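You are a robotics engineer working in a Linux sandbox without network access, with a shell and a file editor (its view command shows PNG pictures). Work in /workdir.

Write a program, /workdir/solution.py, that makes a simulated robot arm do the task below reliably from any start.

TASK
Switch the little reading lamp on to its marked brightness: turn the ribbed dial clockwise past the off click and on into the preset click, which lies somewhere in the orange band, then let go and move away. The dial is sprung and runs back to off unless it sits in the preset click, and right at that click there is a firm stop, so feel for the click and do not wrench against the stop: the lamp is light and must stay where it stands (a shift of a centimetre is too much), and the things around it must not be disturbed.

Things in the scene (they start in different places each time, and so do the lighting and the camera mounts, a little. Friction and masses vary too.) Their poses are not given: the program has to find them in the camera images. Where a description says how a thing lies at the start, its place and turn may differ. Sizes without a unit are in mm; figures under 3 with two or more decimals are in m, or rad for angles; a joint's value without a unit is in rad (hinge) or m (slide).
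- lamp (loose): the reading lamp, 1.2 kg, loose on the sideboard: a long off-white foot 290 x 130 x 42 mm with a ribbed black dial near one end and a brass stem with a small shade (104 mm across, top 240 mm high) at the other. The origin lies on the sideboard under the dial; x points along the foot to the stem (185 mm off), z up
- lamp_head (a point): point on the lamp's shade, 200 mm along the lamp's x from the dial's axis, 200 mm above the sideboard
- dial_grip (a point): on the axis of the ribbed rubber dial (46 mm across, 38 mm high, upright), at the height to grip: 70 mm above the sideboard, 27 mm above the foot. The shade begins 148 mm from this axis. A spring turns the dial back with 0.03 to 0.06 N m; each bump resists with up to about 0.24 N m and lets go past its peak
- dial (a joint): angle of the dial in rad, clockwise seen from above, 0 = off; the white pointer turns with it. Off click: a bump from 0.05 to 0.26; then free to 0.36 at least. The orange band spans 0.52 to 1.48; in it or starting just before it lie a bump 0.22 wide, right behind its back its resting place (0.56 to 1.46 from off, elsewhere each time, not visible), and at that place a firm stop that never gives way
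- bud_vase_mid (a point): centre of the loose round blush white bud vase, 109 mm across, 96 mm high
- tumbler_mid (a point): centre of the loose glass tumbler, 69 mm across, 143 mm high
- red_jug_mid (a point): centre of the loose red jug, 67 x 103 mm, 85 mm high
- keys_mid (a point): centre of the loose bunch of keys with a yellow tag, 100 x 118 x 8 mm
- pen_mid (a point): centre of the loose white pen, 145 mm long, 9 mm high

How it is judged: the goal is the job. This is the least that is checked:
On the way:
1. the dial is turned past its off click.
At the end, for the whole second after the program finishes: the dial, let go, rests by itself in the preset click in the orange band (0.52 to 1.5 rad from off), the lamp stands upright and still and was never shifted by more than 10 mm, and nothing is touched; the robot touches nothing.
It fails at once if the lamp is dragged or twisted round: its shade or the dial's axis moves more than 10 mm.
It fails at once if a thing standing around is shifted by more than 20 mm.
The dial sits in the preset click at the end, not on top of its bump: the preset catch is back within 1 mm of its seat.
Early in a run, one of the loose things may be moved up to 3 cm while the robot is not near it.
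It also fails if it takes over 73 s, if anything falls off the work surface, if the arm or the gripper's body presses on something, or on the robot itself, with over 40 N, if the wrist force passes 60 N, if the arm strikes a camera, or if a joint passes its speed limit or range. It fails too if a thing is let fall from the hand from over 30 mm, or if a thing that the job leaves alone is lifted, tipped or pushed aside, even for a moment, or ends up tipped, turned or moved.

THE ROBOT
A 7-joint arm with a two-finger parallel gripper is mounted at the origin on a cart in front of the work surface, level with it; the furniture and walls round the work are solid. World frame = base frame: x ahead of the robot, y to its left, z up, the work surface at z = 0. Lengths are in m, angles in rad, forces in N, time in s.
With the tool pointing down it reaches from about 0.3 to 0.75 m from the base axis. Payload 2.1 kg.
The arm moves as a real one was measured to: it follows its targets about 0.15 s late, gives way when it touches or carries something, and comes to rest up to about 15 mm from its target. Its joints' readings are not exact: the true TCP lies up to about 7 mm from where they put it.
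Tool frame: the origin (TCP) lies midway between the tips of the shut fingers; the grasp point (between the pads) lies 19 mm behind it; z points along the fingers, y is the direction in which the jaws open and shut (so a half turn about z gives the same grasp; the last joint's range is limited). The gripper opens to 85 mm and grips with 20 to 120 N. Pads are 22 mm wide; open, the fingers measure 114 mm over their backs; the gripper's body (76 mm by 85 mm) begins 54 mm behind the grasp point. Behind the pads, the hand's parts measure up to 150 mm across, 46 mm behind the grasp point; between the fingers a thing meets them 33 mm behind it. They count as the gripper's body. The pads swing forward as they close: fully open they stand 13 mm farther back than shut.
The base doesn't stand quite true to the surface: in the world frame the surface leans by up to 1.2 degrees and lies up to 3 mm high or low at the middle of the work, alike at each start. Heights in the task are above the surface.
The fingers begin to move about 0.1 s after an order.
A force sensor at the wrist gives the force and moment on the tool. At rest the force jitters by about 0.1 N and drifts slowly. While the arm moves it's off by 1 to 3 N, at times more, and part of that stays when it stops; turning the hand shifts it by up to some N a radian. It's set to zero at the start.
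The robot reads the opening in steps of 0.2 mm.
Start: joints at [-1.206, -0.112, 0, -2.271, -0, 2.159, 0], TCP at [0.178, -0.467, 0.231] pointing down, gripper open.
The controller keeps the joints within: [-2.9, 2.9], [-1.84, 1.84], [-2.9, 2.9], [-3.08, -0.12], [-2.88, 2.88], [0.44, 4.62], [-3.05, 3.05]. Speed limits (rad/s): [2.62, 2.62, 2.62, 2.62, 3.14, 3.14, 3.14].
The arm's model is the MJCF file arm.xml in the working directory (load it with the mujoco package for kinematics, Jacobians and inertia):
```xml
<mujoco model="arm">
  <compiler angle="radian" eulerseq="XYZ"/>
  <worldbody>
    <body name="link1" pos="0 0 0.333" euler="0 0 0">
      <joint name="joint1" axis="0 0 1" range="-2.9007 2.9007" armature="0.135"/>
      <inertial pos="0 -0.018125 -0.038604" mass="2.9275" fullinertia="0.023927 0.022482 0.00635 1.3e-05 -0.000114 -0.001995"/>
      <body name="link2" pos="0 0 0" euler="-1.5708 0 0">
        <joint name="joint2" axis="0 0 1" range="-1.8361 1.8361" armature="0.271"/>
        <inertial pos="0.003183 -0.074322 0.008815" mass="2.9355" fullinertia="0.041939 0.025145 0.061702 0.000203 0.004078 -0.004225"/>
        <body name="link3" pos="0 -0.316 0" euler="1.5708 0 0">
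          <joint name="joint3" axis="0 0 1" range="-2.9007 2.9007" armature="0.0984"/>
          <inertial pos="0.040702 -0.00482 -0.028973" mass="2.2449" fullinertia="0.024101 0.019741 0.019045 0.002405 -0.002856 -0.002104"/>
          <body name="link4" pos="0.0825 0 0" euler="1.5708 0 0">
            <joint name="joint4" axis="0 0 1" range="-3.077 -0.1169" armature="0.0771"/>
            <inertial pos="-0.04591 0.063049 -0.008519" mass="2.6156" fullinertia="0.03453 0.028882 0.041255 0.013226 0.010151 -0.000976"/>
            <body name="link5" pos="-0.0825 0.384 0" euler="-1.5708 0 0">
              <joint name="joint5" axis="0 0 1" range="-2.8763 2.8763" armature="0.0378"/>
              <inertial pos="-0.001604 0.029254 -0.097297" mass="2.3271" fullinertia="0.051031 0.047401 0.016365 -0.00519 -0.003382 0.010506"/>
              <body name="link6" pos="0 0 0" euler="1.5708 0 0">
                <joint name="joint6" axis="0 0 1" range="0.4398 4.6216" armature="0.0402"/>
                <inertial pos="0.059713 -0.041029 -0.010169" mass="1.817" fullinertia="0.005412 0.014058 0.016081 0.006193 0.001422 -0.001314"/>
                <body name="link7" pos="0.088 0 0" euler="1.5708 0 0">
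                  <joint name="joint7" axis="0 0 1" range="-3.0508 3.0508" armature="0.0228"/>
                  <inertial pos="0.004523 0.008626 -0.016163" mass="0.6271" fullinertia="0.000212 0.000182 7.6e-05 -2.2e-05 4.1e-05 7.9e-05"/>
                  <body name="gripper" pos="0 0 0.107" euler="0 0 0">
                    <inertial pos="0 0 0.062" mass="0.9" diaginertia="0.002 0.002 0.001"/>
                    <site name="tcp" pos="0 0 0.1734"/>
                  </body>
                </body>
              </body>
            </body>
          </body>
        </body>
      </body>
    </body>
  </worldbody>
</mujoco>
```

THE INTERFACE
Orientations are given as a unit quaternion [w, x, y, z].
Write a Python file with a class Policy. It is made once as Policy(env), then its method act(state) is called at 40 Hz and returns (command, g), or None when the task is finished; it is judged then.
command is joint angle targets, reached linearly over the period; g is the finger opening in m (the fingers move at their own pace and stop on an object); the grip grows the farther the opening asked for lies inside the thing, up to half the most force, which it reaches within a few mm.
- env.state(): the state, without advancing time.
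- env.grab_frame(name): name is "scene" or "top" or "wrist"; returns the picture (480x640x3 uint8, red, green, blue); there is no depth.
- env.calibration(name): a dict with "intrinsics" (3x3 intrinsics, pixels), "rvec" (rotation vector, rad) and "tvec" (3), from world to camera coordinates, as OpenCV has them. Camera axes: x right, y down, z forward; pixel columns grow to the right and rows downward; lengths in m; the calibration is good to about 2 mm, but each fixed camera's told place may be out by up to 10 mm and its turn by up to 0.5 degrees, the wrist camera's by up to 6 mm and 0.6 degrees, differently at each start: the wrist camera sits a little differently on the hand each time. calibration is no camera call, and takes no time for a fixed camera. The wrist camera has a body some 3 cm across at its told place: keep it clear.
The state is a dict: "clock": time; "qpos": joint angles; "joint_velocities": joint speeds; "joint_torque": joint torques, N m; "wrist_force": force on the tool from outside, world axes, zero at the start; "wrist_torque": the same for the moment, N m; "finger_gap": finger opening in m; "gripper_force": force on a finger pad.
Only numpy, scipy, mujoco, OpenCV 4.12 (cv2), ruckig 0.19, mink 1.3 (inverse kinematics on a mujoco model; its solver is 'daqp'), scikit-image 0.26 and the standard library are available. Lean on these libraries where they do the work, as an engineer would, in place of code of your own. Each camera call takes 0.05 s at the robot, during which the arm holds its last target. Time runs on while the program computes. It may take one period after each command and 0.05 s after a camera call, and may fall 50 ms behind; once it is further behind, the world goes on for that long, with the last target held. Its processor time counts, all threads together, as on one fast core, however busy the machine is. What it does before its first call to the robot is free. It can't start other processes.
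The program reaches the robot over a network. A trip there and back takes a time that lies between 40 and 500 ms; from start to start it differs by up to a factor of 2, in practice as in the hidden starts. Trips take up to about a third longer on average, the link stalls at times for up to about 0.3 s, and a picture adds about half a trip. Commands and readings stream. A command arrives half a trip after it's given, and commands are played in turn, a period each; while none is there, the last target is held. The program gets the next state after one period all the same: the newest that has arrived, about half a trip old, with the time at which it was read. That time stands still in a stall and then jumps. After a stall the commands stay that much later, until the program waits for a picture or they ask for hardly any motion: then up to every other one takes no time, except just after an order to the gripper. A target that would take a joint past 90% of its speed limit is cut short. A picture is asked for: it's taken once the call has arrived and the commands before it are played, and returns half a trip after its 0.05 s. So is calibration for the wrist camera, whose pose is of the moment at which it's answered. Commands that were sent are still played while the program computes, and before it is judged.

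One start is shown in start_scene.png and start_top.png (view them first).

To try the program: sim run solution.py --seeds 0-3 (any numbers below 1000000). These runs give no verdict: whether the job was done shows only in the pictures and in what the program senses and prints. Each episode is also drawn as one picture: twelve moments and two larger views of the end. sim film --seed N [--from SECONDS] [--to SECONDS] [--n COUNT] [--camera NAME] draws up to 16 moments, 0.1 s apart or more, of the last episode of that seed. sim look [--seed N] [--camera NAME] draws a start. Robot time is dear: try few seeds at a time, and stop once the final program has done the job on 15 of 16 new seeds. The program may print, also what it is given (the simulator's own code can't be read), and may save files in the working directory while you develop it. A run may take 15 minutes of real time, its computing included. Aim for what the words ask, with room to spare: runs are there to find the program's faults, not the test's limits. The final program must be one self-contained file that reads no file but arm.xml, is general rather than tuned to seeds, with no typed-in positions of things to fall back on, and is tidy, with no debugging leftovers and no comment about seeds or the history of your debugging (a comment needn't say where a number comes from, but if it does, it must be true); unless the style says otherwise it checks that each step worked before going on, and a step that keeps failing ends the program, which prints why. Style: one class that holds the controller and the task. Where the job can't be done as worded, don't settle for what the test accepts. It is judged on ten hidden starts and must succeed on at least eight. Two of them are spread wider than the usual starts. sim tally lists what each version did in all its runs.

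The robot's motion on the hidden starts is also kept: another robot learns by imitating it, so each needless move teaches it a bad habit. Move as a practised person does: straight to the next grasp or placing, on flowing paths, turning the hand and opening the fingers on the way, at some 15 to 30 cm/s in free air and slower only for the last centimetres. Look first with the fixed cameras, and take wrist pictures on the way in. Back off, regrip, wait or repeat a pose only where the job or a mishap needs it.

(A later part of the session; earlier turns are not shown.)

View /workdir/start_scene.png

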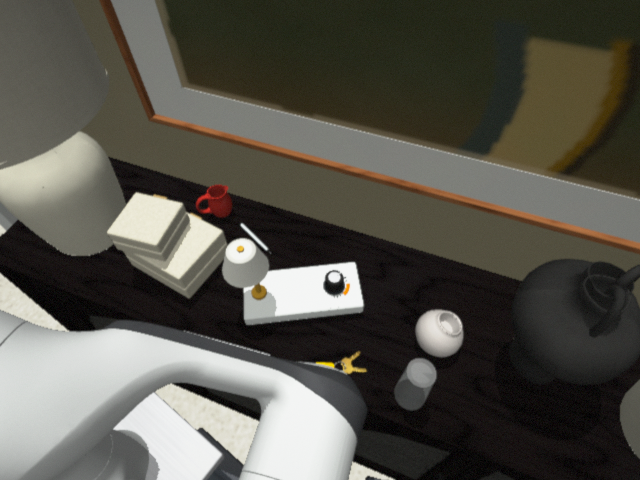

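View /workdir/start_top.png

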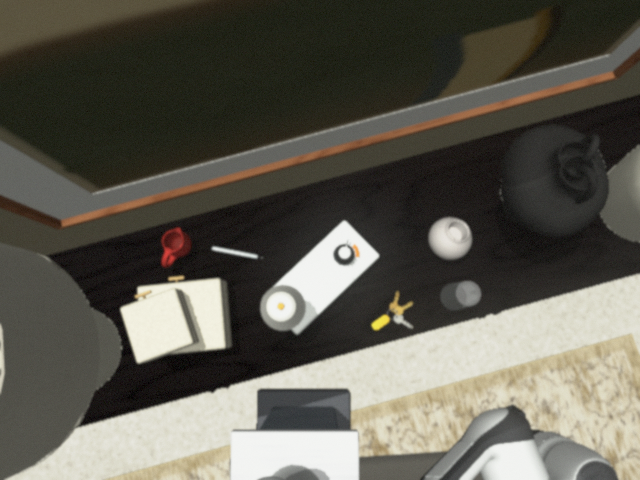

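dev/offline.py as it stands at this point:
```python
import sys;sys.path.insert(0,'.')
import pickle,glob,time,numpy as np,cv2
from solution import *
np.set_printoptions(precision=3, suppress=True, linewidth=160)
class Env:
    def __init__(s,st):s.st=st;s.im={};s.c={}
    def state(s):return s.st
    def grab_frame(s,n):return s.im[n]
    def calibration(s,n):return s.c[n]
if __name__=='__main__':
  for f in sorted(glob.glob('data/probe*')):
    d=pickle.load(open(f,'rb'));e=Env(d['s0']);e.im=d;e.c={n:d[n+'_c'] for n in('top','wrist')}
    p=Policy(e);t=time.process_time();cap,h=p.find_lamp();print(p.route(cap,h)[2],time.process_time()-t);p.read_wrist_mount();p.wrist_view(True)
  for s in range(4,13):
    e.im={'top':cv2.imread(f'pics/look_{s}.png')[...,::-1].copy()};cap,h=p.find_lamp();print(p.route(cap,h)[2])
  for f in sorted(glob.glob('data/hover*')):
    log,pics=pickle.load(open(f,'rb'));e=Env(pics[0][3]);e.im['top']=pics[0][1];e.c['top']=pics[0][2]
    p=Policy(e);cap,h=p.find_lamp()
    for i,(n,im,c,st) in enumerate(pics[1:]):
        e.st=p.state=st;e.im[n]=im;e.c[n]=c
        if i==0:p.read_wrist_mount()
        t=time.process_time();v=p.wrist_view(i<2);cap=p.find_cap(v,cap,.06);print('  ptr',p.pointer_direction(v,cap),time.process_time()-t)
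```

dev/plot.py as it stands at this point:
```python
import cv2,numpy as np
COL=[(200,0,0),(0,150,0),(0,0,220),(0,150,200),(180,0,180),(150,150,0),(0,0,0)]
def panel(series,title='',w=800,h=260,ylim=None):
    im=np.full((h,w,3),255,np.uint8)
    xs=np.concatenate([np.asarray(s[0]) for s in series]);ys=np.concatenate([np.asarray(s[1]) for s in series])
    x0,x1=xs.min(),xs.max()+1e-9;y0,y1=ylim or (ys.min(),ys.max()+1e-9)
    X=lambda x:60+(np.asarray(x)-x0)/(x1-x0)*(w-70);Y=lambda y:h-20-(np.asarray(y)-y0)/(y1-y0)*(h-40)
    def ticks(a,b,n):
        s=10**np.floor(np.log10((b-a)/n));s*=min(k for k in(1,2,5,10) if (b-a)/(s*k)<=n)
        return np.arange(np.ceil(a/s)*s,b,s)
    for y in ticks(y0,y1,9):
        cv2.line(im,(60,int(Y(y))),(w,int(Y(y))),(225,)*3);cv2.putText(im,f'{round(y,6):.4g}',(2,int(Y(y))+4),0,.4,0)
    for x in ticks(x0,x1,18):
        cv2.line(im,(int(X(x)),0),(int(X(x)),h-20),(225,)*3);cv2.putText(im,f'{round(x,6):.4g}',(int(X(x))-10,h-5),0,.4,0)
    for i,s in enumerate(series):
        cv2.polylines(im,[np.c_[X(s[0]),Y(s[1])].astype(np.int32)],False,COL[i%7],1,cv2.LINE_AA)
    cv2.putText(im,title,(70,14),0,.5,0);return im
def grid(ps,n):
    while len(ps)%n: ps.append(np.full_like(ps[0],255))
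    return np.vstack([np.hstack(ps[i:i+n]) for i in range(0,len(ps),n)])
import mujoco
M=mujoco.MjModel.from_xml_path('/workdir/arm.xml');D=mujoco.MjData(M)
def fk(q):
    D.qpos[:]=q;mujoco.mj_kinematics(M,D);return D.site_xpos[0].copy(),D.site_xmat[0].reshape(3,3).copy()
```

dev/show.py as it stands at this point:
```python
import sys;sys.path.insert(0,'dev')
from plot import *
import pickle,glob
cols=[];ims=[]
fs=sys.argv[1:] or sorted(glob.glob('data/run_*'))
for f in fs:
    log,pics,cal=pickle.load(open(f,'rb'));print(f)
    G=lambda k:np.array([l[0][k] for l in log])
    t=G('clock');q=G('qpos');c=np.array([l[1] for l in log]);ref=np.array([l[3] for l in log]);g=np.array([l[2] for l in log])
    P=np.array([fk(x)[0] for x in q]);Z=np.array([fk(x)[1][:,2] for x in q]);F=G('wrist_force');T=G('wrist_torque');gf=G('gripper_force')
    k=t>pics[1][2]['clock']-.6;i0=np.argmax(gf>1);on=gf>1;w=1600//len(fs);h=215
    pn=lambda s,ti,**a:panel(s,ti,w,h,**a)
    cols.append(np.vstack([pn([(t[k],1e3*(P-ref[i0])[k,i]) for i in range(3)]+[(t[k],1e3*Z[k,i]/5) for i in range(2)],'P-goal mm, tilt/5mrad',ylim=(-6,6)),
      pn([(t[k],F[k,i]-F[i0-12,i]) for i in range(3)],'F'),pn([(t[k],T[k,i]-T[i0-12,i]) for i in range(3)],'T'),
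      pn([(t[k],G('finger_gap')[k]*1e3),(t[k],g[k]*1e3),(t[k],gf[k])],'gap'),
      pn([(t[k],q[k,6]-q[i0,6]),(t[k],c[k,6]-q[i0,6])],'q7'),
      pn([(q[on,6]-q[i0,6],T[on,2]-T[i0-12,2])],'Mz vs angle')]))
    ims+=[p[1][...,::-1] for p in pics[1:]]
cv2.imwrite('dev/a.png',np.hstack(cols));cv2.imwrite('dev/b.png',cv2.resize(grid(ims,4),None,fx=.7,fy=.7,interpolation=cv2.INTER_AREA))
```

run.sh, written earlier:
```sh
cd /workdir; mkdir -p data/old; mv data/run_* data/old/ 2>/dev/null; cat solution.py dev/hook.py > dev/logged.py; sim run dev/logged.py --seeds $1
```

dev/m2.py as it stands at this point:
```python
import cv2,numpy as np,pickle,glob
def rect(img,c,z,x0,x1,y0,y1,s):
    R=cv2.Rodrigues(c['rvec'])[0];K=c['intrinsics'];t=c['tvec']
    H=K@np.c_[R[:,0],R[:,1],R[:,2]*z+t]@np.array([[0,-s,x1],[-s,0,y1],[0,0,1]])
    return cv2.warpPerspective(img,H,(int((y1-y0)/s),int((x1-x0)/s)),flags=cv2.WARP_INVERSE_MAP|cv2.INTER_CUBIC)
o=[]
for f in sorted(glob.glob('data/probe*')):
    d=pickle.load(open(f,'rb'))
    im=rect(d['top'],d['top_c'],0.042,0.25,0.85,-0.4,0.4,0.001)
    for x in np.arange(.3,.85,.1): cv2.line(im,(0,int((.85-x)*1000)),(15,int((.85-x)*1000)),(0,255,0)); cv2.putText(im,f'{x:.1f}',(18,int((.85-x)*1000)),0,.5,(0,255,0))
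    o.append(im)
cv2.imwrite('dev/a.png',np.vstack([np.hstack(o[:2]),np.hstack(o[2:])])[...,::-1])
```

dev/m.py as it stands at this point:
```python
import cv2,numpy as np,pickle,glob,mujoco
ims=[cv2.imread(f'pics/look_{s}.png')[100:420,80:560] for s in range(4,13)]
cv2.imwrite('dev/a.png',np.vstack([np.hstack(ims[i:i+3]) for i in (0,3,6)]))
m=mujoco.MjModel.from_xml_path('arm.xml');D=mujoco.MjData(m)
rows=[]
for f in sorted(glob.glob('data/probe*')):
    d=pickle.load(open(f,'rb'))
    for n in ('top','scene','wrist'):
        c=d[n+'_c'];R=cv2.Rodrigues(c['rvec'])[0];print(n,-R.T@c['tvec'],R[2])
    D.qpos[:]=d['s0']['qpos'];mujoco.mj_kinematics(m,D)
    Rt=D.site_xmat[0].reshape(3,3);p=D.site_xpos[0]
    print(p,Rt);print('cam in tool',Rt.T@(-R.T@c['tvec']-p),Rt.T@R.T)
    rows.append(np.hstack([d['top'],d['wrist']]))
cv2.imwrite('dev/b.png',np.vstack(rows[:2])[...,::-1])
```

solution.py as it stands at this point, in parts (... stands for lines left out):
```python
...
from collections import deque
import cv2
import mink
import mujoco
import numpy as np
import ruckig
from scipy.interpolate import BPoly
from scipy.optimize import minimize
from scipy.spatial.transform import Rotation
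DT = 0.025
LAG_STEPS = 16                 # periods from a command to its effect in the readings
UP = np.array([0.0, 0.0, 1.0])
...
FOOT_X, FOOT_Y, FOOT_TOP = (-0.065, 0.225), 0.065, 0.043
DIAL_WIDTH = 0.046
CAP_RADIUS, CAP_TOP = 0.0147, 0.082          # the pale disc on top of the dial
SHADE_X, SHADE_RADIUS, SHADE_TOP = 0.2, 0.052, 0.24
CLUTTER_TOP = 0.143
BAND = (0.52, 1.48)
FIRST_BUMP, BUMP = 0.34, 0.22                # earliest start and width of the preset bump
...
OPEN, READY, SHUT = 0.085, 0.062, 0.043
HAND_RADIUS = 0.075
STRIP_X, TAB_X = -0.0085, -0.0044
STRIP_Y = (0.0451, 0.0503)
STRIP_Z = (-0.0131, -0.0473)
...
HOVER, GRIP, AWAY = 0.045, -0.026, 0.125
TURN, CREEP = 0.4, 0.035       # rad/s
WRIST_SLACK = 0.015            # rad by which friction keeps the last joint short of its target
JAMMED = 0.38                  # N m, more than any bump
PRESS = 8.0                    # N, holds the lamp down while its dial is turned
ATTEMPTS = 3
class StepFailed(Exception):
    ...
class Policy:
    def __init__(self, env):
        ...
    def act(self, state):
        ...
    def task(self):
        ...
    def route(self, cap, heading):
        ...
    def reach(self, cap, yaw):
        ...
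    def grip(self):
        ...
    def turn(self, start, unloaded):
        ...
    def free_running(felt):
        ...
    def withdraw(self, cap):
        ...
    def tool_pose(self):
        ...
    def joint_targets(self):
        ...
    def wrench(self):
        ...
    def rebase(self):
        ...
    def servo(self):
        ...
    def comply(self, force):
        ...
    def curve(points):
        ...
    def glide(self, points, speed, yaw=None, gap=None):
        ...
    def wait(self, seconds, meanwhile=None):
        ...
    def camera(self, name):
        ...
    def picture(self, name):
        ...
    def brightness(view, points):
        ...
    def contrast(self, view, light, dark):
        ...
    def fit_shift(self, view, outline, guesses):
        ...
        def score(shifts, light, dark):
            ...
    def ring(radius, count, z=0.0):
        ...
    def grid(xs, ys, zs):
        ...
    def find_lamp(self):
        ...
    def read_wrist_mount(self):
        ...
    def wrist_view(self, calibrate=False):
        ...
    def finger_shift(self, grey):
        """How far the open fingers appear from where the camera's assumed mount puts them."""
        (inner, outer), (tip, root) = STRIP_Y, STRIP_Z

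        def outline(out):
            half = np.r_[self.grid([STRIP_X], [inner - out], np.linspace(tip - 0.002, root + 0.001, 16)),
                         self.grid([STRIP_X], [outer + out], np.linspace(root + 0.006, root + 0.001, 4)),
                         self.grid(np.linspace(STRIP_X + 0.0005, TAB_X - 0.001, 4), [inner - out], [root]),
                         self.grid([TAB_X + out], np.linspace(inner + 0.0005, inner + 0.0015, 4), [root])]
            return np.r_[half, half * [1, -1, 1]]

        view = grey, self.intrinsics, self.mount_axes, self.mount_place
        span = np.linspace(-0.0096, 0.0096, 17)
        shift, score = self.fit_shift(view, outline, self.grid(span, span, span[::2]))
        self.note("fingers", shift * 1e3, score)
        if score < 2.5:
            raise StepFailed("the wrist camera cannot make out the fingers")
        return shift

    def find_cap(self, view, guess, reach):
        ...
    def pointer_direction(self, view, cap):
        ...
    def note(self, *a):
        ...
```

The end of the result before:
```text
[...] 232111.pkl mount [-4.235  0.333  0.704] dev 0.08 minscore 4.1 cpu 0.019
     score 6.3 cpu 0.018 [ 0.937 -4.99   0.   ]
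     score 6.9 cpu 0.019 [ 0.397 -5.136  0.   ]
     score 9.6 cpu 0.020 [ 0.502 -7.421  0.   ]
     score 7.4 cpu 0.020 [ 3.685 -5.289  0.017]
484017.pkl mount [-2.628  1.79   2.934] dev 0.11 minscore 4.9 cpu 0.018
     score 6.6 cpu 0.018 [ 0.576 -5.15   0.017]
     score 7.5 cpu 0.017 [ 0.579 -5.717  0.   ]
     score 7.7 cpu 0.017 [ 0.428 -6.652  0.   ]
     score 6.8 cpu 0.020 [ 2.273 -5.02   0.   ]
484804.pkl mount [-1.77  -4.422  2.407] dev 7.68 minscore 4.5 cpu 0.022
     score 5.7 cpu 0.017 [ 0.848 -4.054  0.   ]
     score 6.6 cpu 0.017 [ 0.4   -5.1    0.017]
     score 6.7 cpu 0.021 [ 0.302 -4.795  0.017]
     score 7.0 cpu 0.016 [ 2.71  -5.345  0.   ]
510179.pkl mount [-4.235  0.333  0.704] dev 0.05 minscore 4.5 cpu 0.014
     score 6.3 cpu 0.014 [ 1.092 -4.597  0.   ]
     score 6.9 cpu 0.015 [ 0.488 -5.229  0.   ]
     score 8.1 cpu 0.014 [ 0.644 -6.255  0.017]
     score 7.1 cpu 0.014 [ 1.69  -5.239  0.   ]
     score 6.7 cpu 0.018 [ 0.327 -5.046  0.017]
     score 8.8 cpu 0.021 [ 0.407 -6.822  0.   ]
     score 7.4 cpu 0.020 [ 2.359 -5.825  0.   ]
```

```bash
cd /workdir; cat > dev/fing.py <<'E'
import sys;sys.path[:0]=['dev','.']
from offline import *
from plot import panel,grid
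Policy.note=lambda s,*a:print(a)
orig=Policy.fit_shift;keep={}
def fs(s,view,outline,g):
    r=orig(s,view,outline,g);keep.update(view=view,o=outline,r=r);return r
Policy.fit_shift=fs
ims=[];ser=[]
for f in (sorted(glob.glob('data/run_*')+glob.glob('data/old/run_*')))[-3:]:
    log,pics,cal=pickle.load(open(f,'rb'));e=Env(pics[0][2]);e.c=cal
    p=Policy(e);p.read_wrist_mount();e.im['wrist']=pics[1][1];p.wrist_view(True)
    g,K,A,o=keep['view'];sh=keep['r'][0]
    im=cv2.resize((255*(pics[1][1][290:400,170:570,::-1]/255)**.6).astype(np.uint8),None,fx=4,fy=4,interpolation=cv2.INTER_CUBIC)
    for w,col in((-.0005,(0,255,0)),(.0005,(0,0,255))):
        x=(keep['o'](w)+sh-o)@(A@K.T);x=(x[:,:2]/x[:,2:]-[170,290])*4+1.5
        for u in x:cv2.circle(im,tuple(np.round(u).astype(int)),1,col,-1)
    ims.append(im);zs=np.linspace(-.012,.012,100);S=sh+zs[:,None]*UP
    ser.append((zs*1e3,p.contrast(keep['view'],keep['o'](-.001)+S[:,None],keep['o'](.001)+S[:,None])))
cv2.imwrite('dev/a.png',np.vstack(ims+[panel(ser,'score vs z',1600)]))
E
python dev/fing.py
```

View /workdir/dev/a.png

```text
('fingers', array([ 2.628, -1.79 , -2.934]), np.float64(6.093709468841553))
('fingers', array([ 1.77 ,  4.422, -2.407]), np.float64(5.563511371612549))
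('fingers', array([ 4.235, -0.333, -0.704]), np.float64(5.477231502532959))
```

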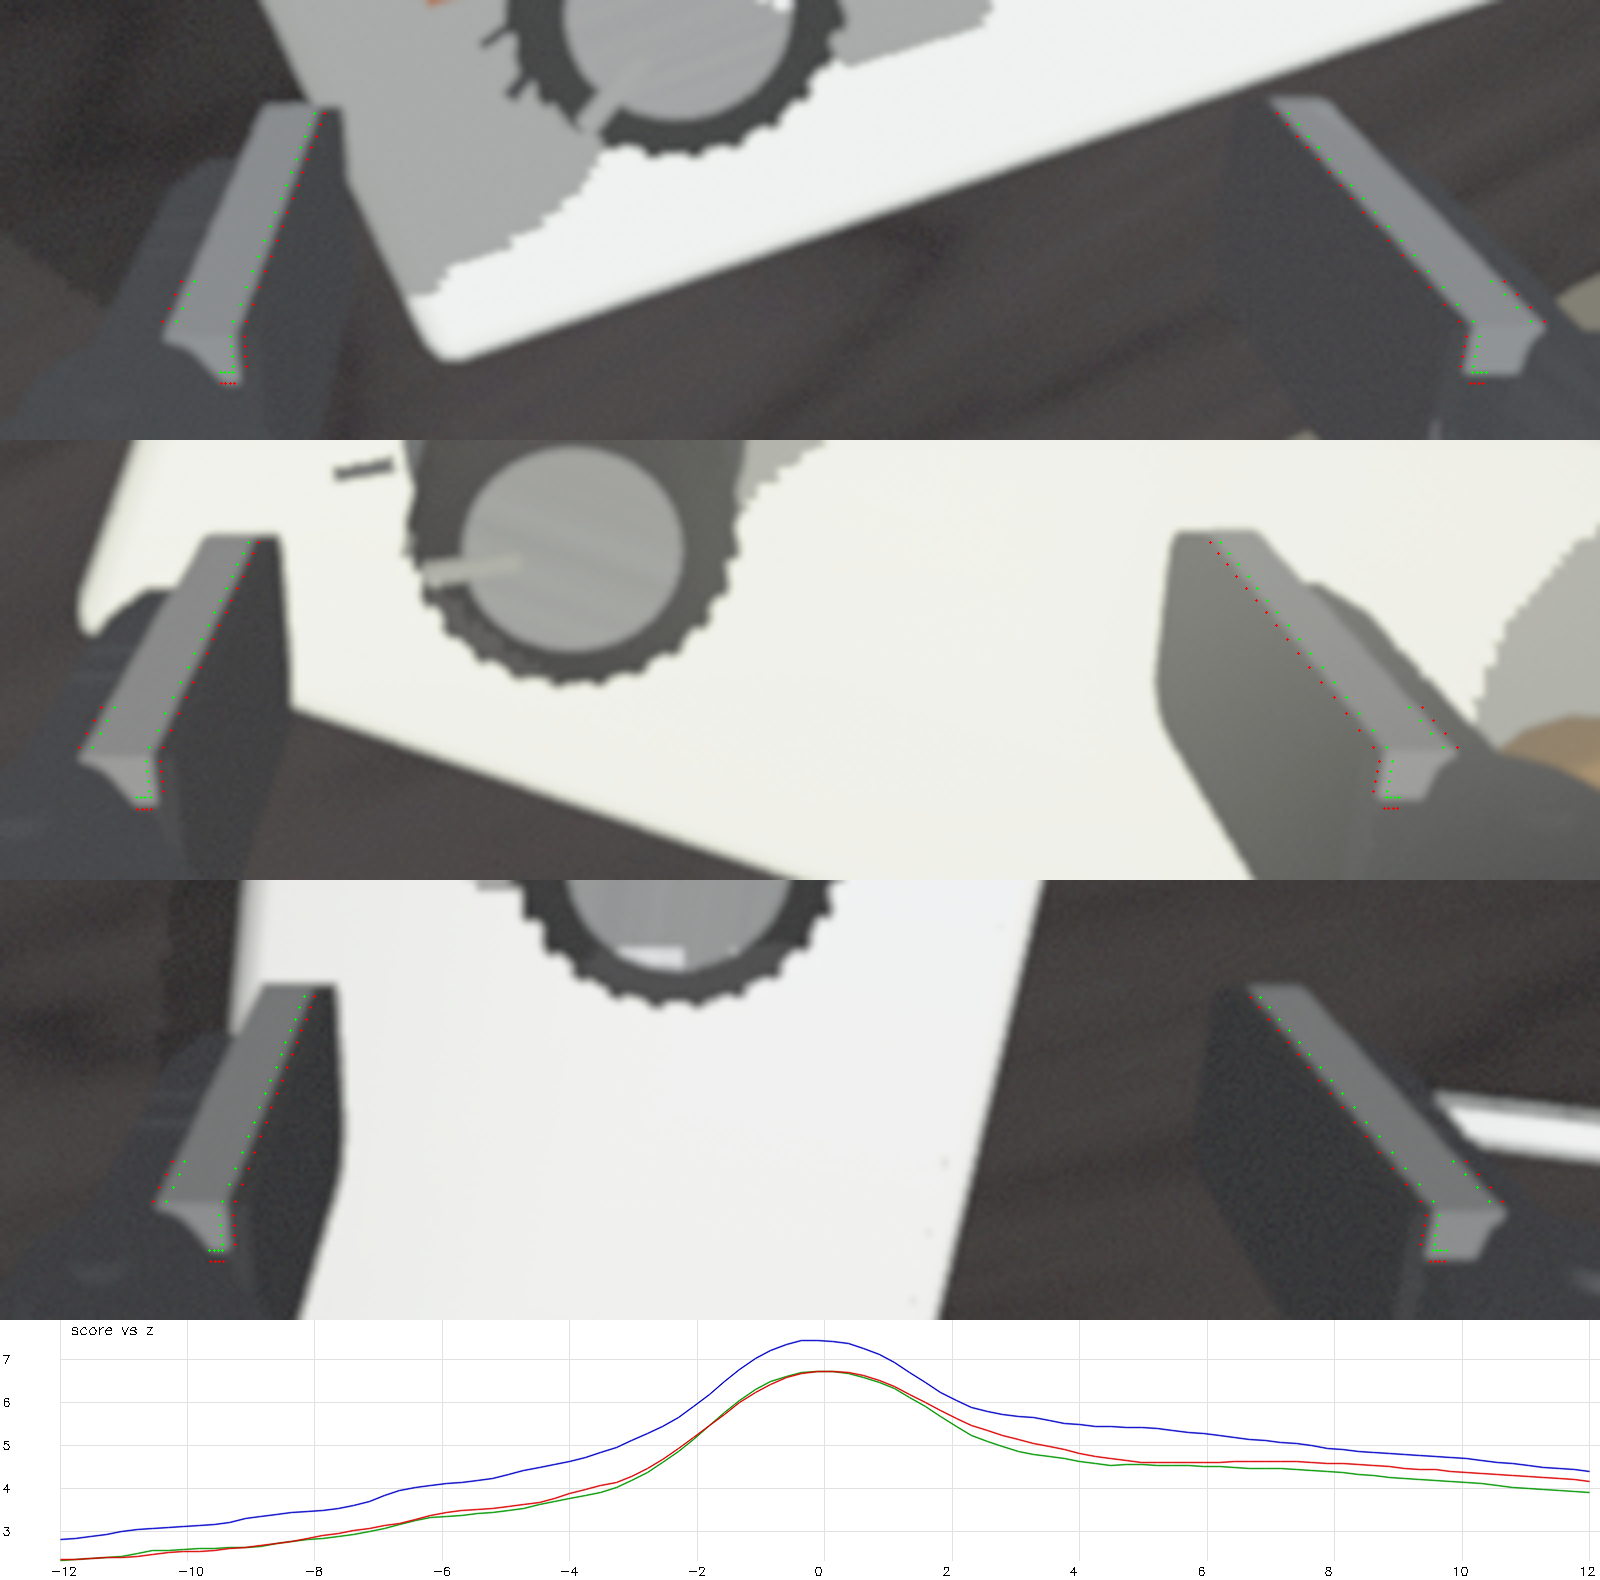

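```bash
cd /workdir; sed -i 's/self.grid(span, span, span\[::2\])/self.grid(span, span, span)/; s/np.linspace(tip - 0.002, root + 0.001, 16)/np.linspace(tip - 0.002, root + 0.001, 10)/' solution.py; python dev/stress.py | grep mount
python - <<'E'
import pickle,glob,cv2,numpy as np
d=pickle.load(open(sorted(glob.glob('data/probe*'))[0],'rb'))
cv2.imwrite('dev/a.png',cv2.resize(np.hstack([d['top'][150:280,:240],d['scene'][50:180,90:330]])[...,::-1],None,fx=4,fy=4,interpolation=cv2.INTER_CUBIC))
E
for s in $(seq 13 36); do sim look --seed $s --camera top >/dev/null; done
python - <<'E'
import sys;sys.path[:0]=['dev','.']
from offline import *
from plot import grid
d=pickle.load(open(sorted(glob.glob('data/probe*'))[0],'rb'));e=Env(d['s0']);e.c={'top':d['top_c']};p=Policy(e);ims=[]
for s in range(13,37):
    im=cv2.imread(f'pics/look_{s}.png');e.im={'top':im[...,::-1].copy()};cap,h=p.find_lamp();print('    ',s,p.route(cap,h)[2][2])
    X=np.array([cap,cap+.15*np.array([np.cos(h),np.sin(h),0])]);u=cv2.projectPoints(X,d['top_c']['rvec'],d['top_c']['tvec'],d['top_c']['intrinsics'],None)[0].reshape(2,2).astype(int)
    cv2.line(im,tuple(u[0]),tuple(u[1]),(0,0,255));cv2.putText(im,str(s),(200,160),0,.6,(0,255,0));ims.append(im[140:360,190:510])
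cv2.imwrite('dev/b.png',grid(ims,6))
E
```

View /workdir/dev/a.png

View /workdir/dev/b.png

```text
209225.pkl mount [-1.765 -4.432  2.478] dev 0.14 minscore 5.1 cpu 0.026
232111.pkl mount [-4.198  0.31   0.709] dev 0.05 minscore 4.2 cpu 0.026
484017.pkl mount [-2.636  1.761  2.979] dev 0.10 minscore 4.9 cpu 0.023
484804.pkl mount [-1.765 -4.432  2.478] dev 0.15 minscore 4.6 cpu 0.024
510179.pkl mount [-4.198  0.31   0.709] dev 0.05 minscore 4.6 cpu 0.022
0.0 lamp [0.3, 0.4, 0.5, 0.7, 10.2] [ 0.626 -0.177  0.082] 2.5132741228718345
     13 0.20700000000000002
0.0 lamp [0.1, 0.2, 0.2, 1.0, 12.6] [ 0.467 -0.138  0.082] 1.1519173063162575
     14 0.20700000000000002
0.0 lamp [0.0, 0.1, 0.8, 1.1, 10.2] [ 0.641 -0.06   0.082] 4.1887902047863905
     15 0.32699999999999996
0.0 lamp [0.2, 0.8, 1.0, 1.9, 12.4] [ 0.419 -0.102  0.082] 1.0122909661567112
     16 0.20700000000000002
0.0 lamp [0.1, 0.1, 0.3, 0.6, 11.1] [ 0.473 -0.042  0.082] 0.4886921905584123
     17 0.20700000000000002
0.0 lamp [0.2, 0.3, 0.9, 0.9, 10.9] [ 0.629 -0.045  0.082] 4.153883619746504
     18 0.32699999999999996
0.0 lamp [0.7, 0.9, 0.9, 1.7, 11.9] [ 0.407 -0.015  0.082] 5.934119456780721
     19 0.20700000000000002
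0.0 lamp [0.1, 0.4, 0.5, 0.8, 11.1] [ 0.545 -0.042  0.082] 1.361356816555577
     20 0.20700000000000002
0.0 lamp [0.1, 0.2, 0.3, 0.8, 10.5] [ 0.575 -0.159  0.082] 1.6406094968746698
     21 0.20700000000000002
0.0 lamp [0.2, 0.3, 0.6, 1.2, 12.3] [ 0.458 -0.03   0.082] 5.794493116621174
     22 0.20700000000000002
0.0 lamp [-0.0, 0.5, 1.6, 2.1, 9.7] [ 0.422 -0.072  0.082] 5.794493116621174
     23 0.20700000000000002
0.0 lamp [0.2, 0.2, 0.6, 4.2, 12.0] [ 0.476 -0.045  0.082] 0.767944870877505
     24 0.20700000000000002
0.0 lamp [0.1, 0.4, 0.4, 3.9, 9.5] [ 0.53  -0.039  0.082] 5.480333851262195
     25 0.20700000000000002
0.0 lamp [-0.0, 0.1, 0.8, 3.3, 10.3] [ 0.602 -0.102  0.082] 2.303834612632515
     26 0.20700000000000002
0.0 lamp [0.5, 0.8, 0.8, 0.9, 12.1] [ 0.617 -0.069  0.082] 3.001966313430247
     27 0.30699999999999994
0.0 lamp [0.3, 0.6, 0.7, 0.8, 12.1] [ 0.458 -0.036  0.082] 5.654866776461628
     28 0.20700000000000002
0.0 lamp [0.1, 0.4, 0.4, 0.8, 11.1] [ 0.611 -0.183  0.082] 2.5132741228718345
     29 0.20700000000000002
0.0 lamp [0.2, 0.8, 0.9, 1.0, 10.3] [ 0.44  -0.069  0.082] 5.410520681182422
     30 0.20700000000000002
0.0 lamp [0.2, 0.3, 0.6, 0.8, 10.8] [ 0.626 -0.192  0.082] 1.4311699866353502
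     31 0.20700000000000002
0.0 lamp [0.2, 0.6, 1.4, 1.5, 12.8] [0.395 0.069 0.082] 0.03490658503988659
     32 0.20700000000000002
0.0 lamp [0.2, 0.3, 0.4, 0.6, 12.5] [ 0.491 -0.096  0.082] 1.6406094968746698
     33 0.20700000000000002
0.0 lamp [0.0, 0.1, 0.4, 0.6, 11.4] [0.524 0.024 0.082] 5.026548245743669
     34 0.29699999999999993
0.0 lamp [0.1, 0.5, 0.7, 1.9, 9.7] [0.581 0.078 0.082] 3.735004599267865
     35 0.31699999999999995
0.0 lamp [0.3, 0.5, 0.7, 2.2, 11.3] [0.461 0.045 0.082] 5.1661745859032155
     36 0.29699999999999993
```

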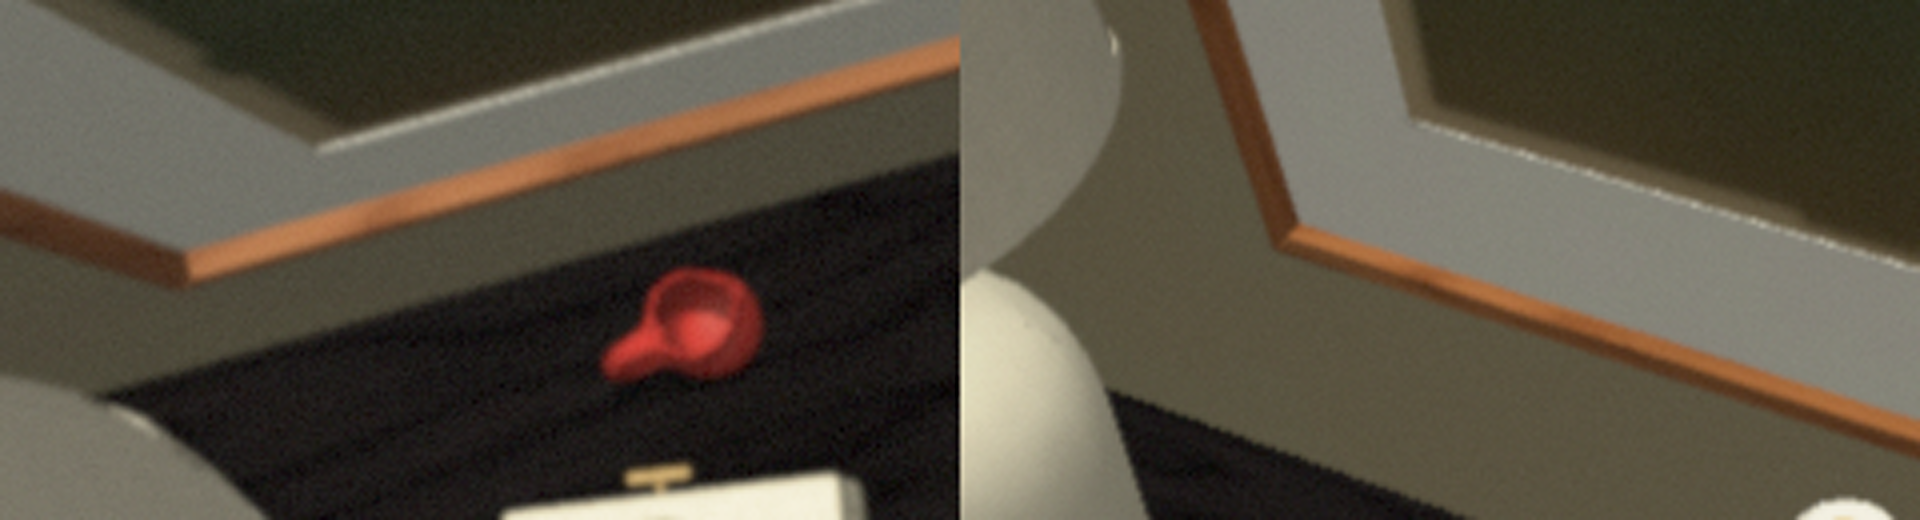

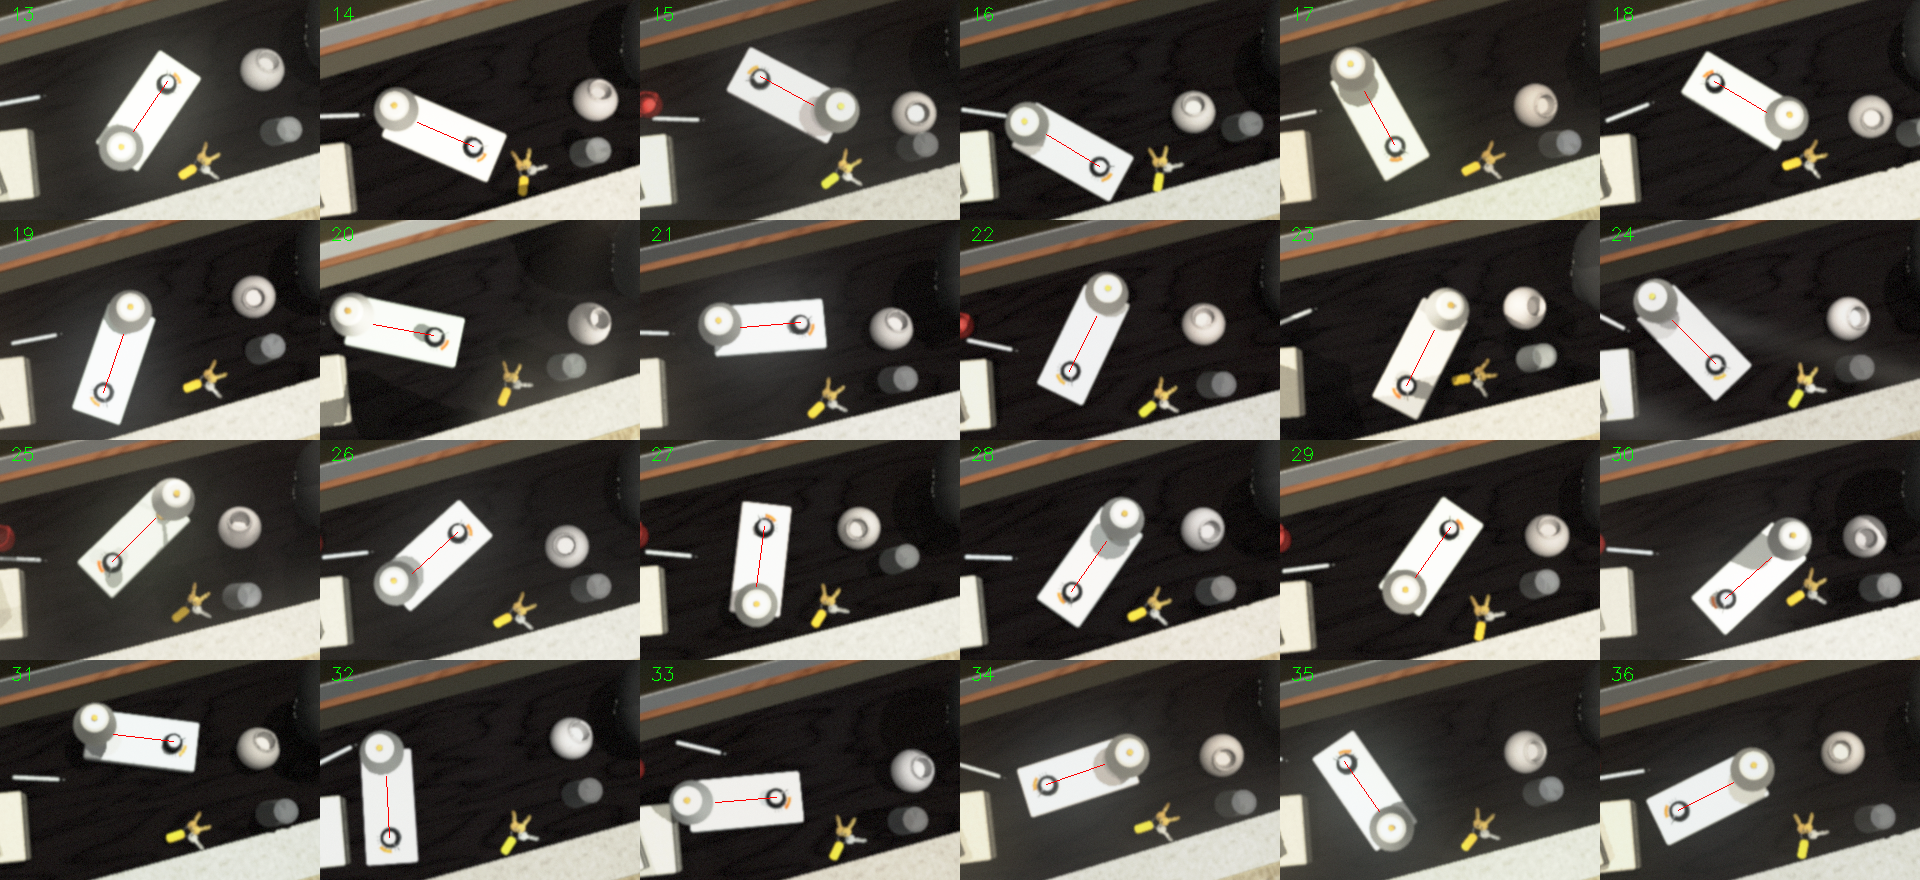

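```bash
cd /workdir; python - <<'E'
import pickle,glob,cv2,numpy as np
d=pickle.load(open(sorted(glob.glob('data/probe*'))[0],'rb'))
P=[d[n]['intrinsics']@np.c_[cv2.Rodrigues(d[n]['rvec'])[0],d[n]['tvec']] for n in('top_c','scene_c')]
n=np.array([np.cos(.255),np.sin(.255)])
for a,b in(((46,221.5),(169,111.5)),((46.5,213.5),(173.5,106))):
    X=cv2.triangulatePoints(*P,np.array(a,float),np.array(b,float)).ravel();X=X[:3]/X[3];print(X,X[:2]@n)
print('wall',np.array([.80,0])@n,'dial',np.array([.647,.06])@n)
E
bash dev/run.sh 5,27,32,25; python dev/show.py; python dev/measure.py
```

View /workdir/dev/a.png

```text
[0.6231449  0.52431881 0.22421731] 0.7352514550759336
[0.63857448 0.51816568 0.23649602] 0.7486299981751333
wall 0.7741306365508605 dial 0.6412128768285711
seed 5: ran (13.57 s, 0.05 s of it while the program computed)
  peaks (forces smoothed over 0.04 s; joint_speed as a share of its limit): {'wrist_N': 5.83, 'joint_speed': 0.24}
  printed:
    0.12 lamp [0.3, 0.5, 0.8, 0.9, 11.5] [0.638 0.045 0.082] 4.223696789826278
    4.4 fingers [-4.548 -1.104  1.568] 5.592914581298828
    4.4 cap [643.176  39.379  87.585] 7.053704738616943 15.975139
    5.97 cap [643.223  41.272  86.731] 7.726958751678467 14.2912655
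    9.62 turn 0.641280455336036 0.41900216963033443 0.04892637006717179 0.09021278428349025 0.6821067311803475
    12.22 cap [642.295  37.56   89.927] 6.5777411460876465 17.531174
    Done: the dial rests by itself 0.63 rad from off.
    data/run_1799216779805.pkl
seed 27: ran (15.93 s, 0.06 s of it while the program computed)
  peaks (forces smoothed over 0.04 s; joint_speed as a share of its limit): {'wrist_N': 8.2, 'joint_speed': 0.23}
  printed:
    0.16 lamp [0.5, 0.5, 0.8, 0.9, 11.9] [ 0.638 -0.09   0.082] 3.07177948351002
    3.86 fingers [-0.712 -3.081  0.7  ] 6.283709526062012
    3.86 cap [635.373 -93.194  87.538] 6.297157287597656 15.381475
    5.52 cap [636.409 -91.875  86.028] 7.1238579750061035 13.509058
    11.86 turn 1.3855099082376636 1.156643860850747 0.06541722098638666 0.10575510220317724 1.4324565136680547
    14.58 cap [635.03  -94.752  89.364] 7.624108791351318 19.504436
    Done: the dial rests by itself 1.38 rad from off.
    data/run_1799216785015.pkl
seed 32: ran (14.83 s, 0.06 s of it while the program computed)
  peaks (forces smoothed over 0.04 s; joint_speed as a share of its limit): {'wrist_N': 8.52, 'joint_speed': 0.3}
  printed:
    0.21 lamp [0.3, 0.8, 1.2, 1.7, 12.7] [0.422 0.072 0.082] 0.06981317007977318
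    3.77 fingers [-0.805  1.055 -3.788] 6.163565158843994
    3.77 cap [425.618  50.732  85.733] 7.464151859283447 16.60659
    5.5 cap [425.836  52.208  84.14 ] 8.7843656539917 15.5924425
    10.59 turn 1.16132406726692 0.9486064873593474 0.060714730338693776 0.10229511083904547 1.2008281827513738
    13.46 cap [423.68   48.286  88.267] 6.232568264007568 16.515728
    Done: the dial rests by itself 1.17 rad from off.
    data/run_1799216783767.pkl
seed 25: ran (13.39 s, 0.05 s of it while the program computed)
  peaks (forces smoothed over 0.04 s; joint_speed as a share of its limit): {'wrist_N': 9.16, 'joint_speed': 0.24}
  printed:
    0.22 lamp [0.2, 0.5, 0.6, 4.0, 9.9] [ 0.539 -0.057  0.082] 5.515240436302081
    3.63 fingers [ 2.232  4.052 -1.909] 6.168842792510986
    3.63 cap [551.777 -60.937  87.387] 9.054619789123535 19.478037
    5.29 cap [553.462 -58.827  86.207] 10.468162536621094 18.346355
    9.14 turn 0.5876860183818622 0.3677184903543397 0.07187421326985925 0.11910311563155633 0.6365704584390127
    12.02 cap [549.139 -61.978  89.704] 7.642082214355469 19.17242
    Done: the dial rests by itself 0.59 rad from off.
    data/run_1799216779115.pkl
seed 5 drawn, picture: /workdir/pics/film_15_5.png
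seed 25 drawn, picture: /workdir/pics/film_15_25.png
seed 27 drawn, picture: /workdir/pics/film_15_27.png
seed 32 drawn, picture: /workdir/pics/film_15_32.png
4 run
data/run_1799216779115.pkl
data/run_1799216779805.pkl
data/run_1799216783767.pkl
data/run_1799216785015.pkl
data/run_1799216779115.pkl
  t=3.6 cap [0. 0. 0.] foot [ 1.012 -1.001 -4.847] twist 0.0 mrad n=73 dial 0.00 off 3.69
  t=5.3 cap [ 1.685  2.109 -1.179] foot [ 0.842 -1.009 -2.999] twist -2.4 mrad n=54 dial 0.00 off 3.69
  t=10.3 cap [ 0.169  2.298 -2.423] foot [-0.594  0.066 -4.765] twist -3.0 mrad n=47 dial 0.58 off 3.69
  t=12.0 cap [-2.278 -1.238  1.291] foot [ 0.575 -1.203 -7.583] twist -5.8 mrad n=102 dial 0.59 off 3.7
data/run_1799216779805.pkl
  t=4.4 cap [0. 0. 0.] foot [ 0.921 -1.398 -3.772] twist 0.0 mrad n=105 dial 0.00 off 3.69
  t=6.0 cap [ 0.047  1.893 -0.854] foot [ 0.621 -1.872 -2.639] twist 1.6 mrad n=56 dial 0.00 off 3.69
  t=10.6 cap [-0.674  1.622 -0.835] foot [-0.701 -1.903 -1.302] twist 2.5 mrad n=63 dial 0.63 off 3.68
  t=12.2 cap [-0.917 -1.694  2.797] foot [ 1.108 -1.863 -6.054] twist -5.1 mrad n=125 dial 0.63 off 3.69
data/run_1799216783767.pkl
  t=3.8 cap [0. 0. 0.] foot [ 0.747 -0.841 -6.55 ] twist 0.0 mrad n=76 dial 0.00 off 3.7
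  t=5.5 cap [ 0.218  1.476 -1.592] foot [ 0.213 -0.592 -5.386] twist -1.3 mrad n=48 dial 0.00 off 3.7
  t=11.7 cap [-0.882  1.239 -1.662] foot [ 0.939 -0.892 -3.   ] twist -1.3 mrad n=59 dial 1.15 off 3.7
  t=13.5 cap [-1.748 -2.658  1.712] foot [ 1.349 -1.575 -6.679] twist -7.8 mrad n=115 dial 1.17 off 3.7
data/run_1799216785015.pkl
  t=3.9 cap [0. 0. 0.] foot [ 2.88  -0.75  -7.052] twist 0.0 mrad n=90 dial 0.00 off 3.69
  t=5.5 cap [ 1.036  1.318 -1.51 ] foot [ 3.602 -0.71  -5.401] twist 3.6 mrad n=64 dial 0.00 off 3.69
  t=12.9 cap [-0.525  1.475 -0.799] foot [ 0.227 -0.377 -2.151] twist -2.2 mrad n=66 dial 1.38 off 3.7
  t=14.6 cap [-0.37  -1.45   2.167] foot [ 1.04  -1.311 -6.845] twist -8.6 mrad n=125 dial 1.38 off 3.7
```

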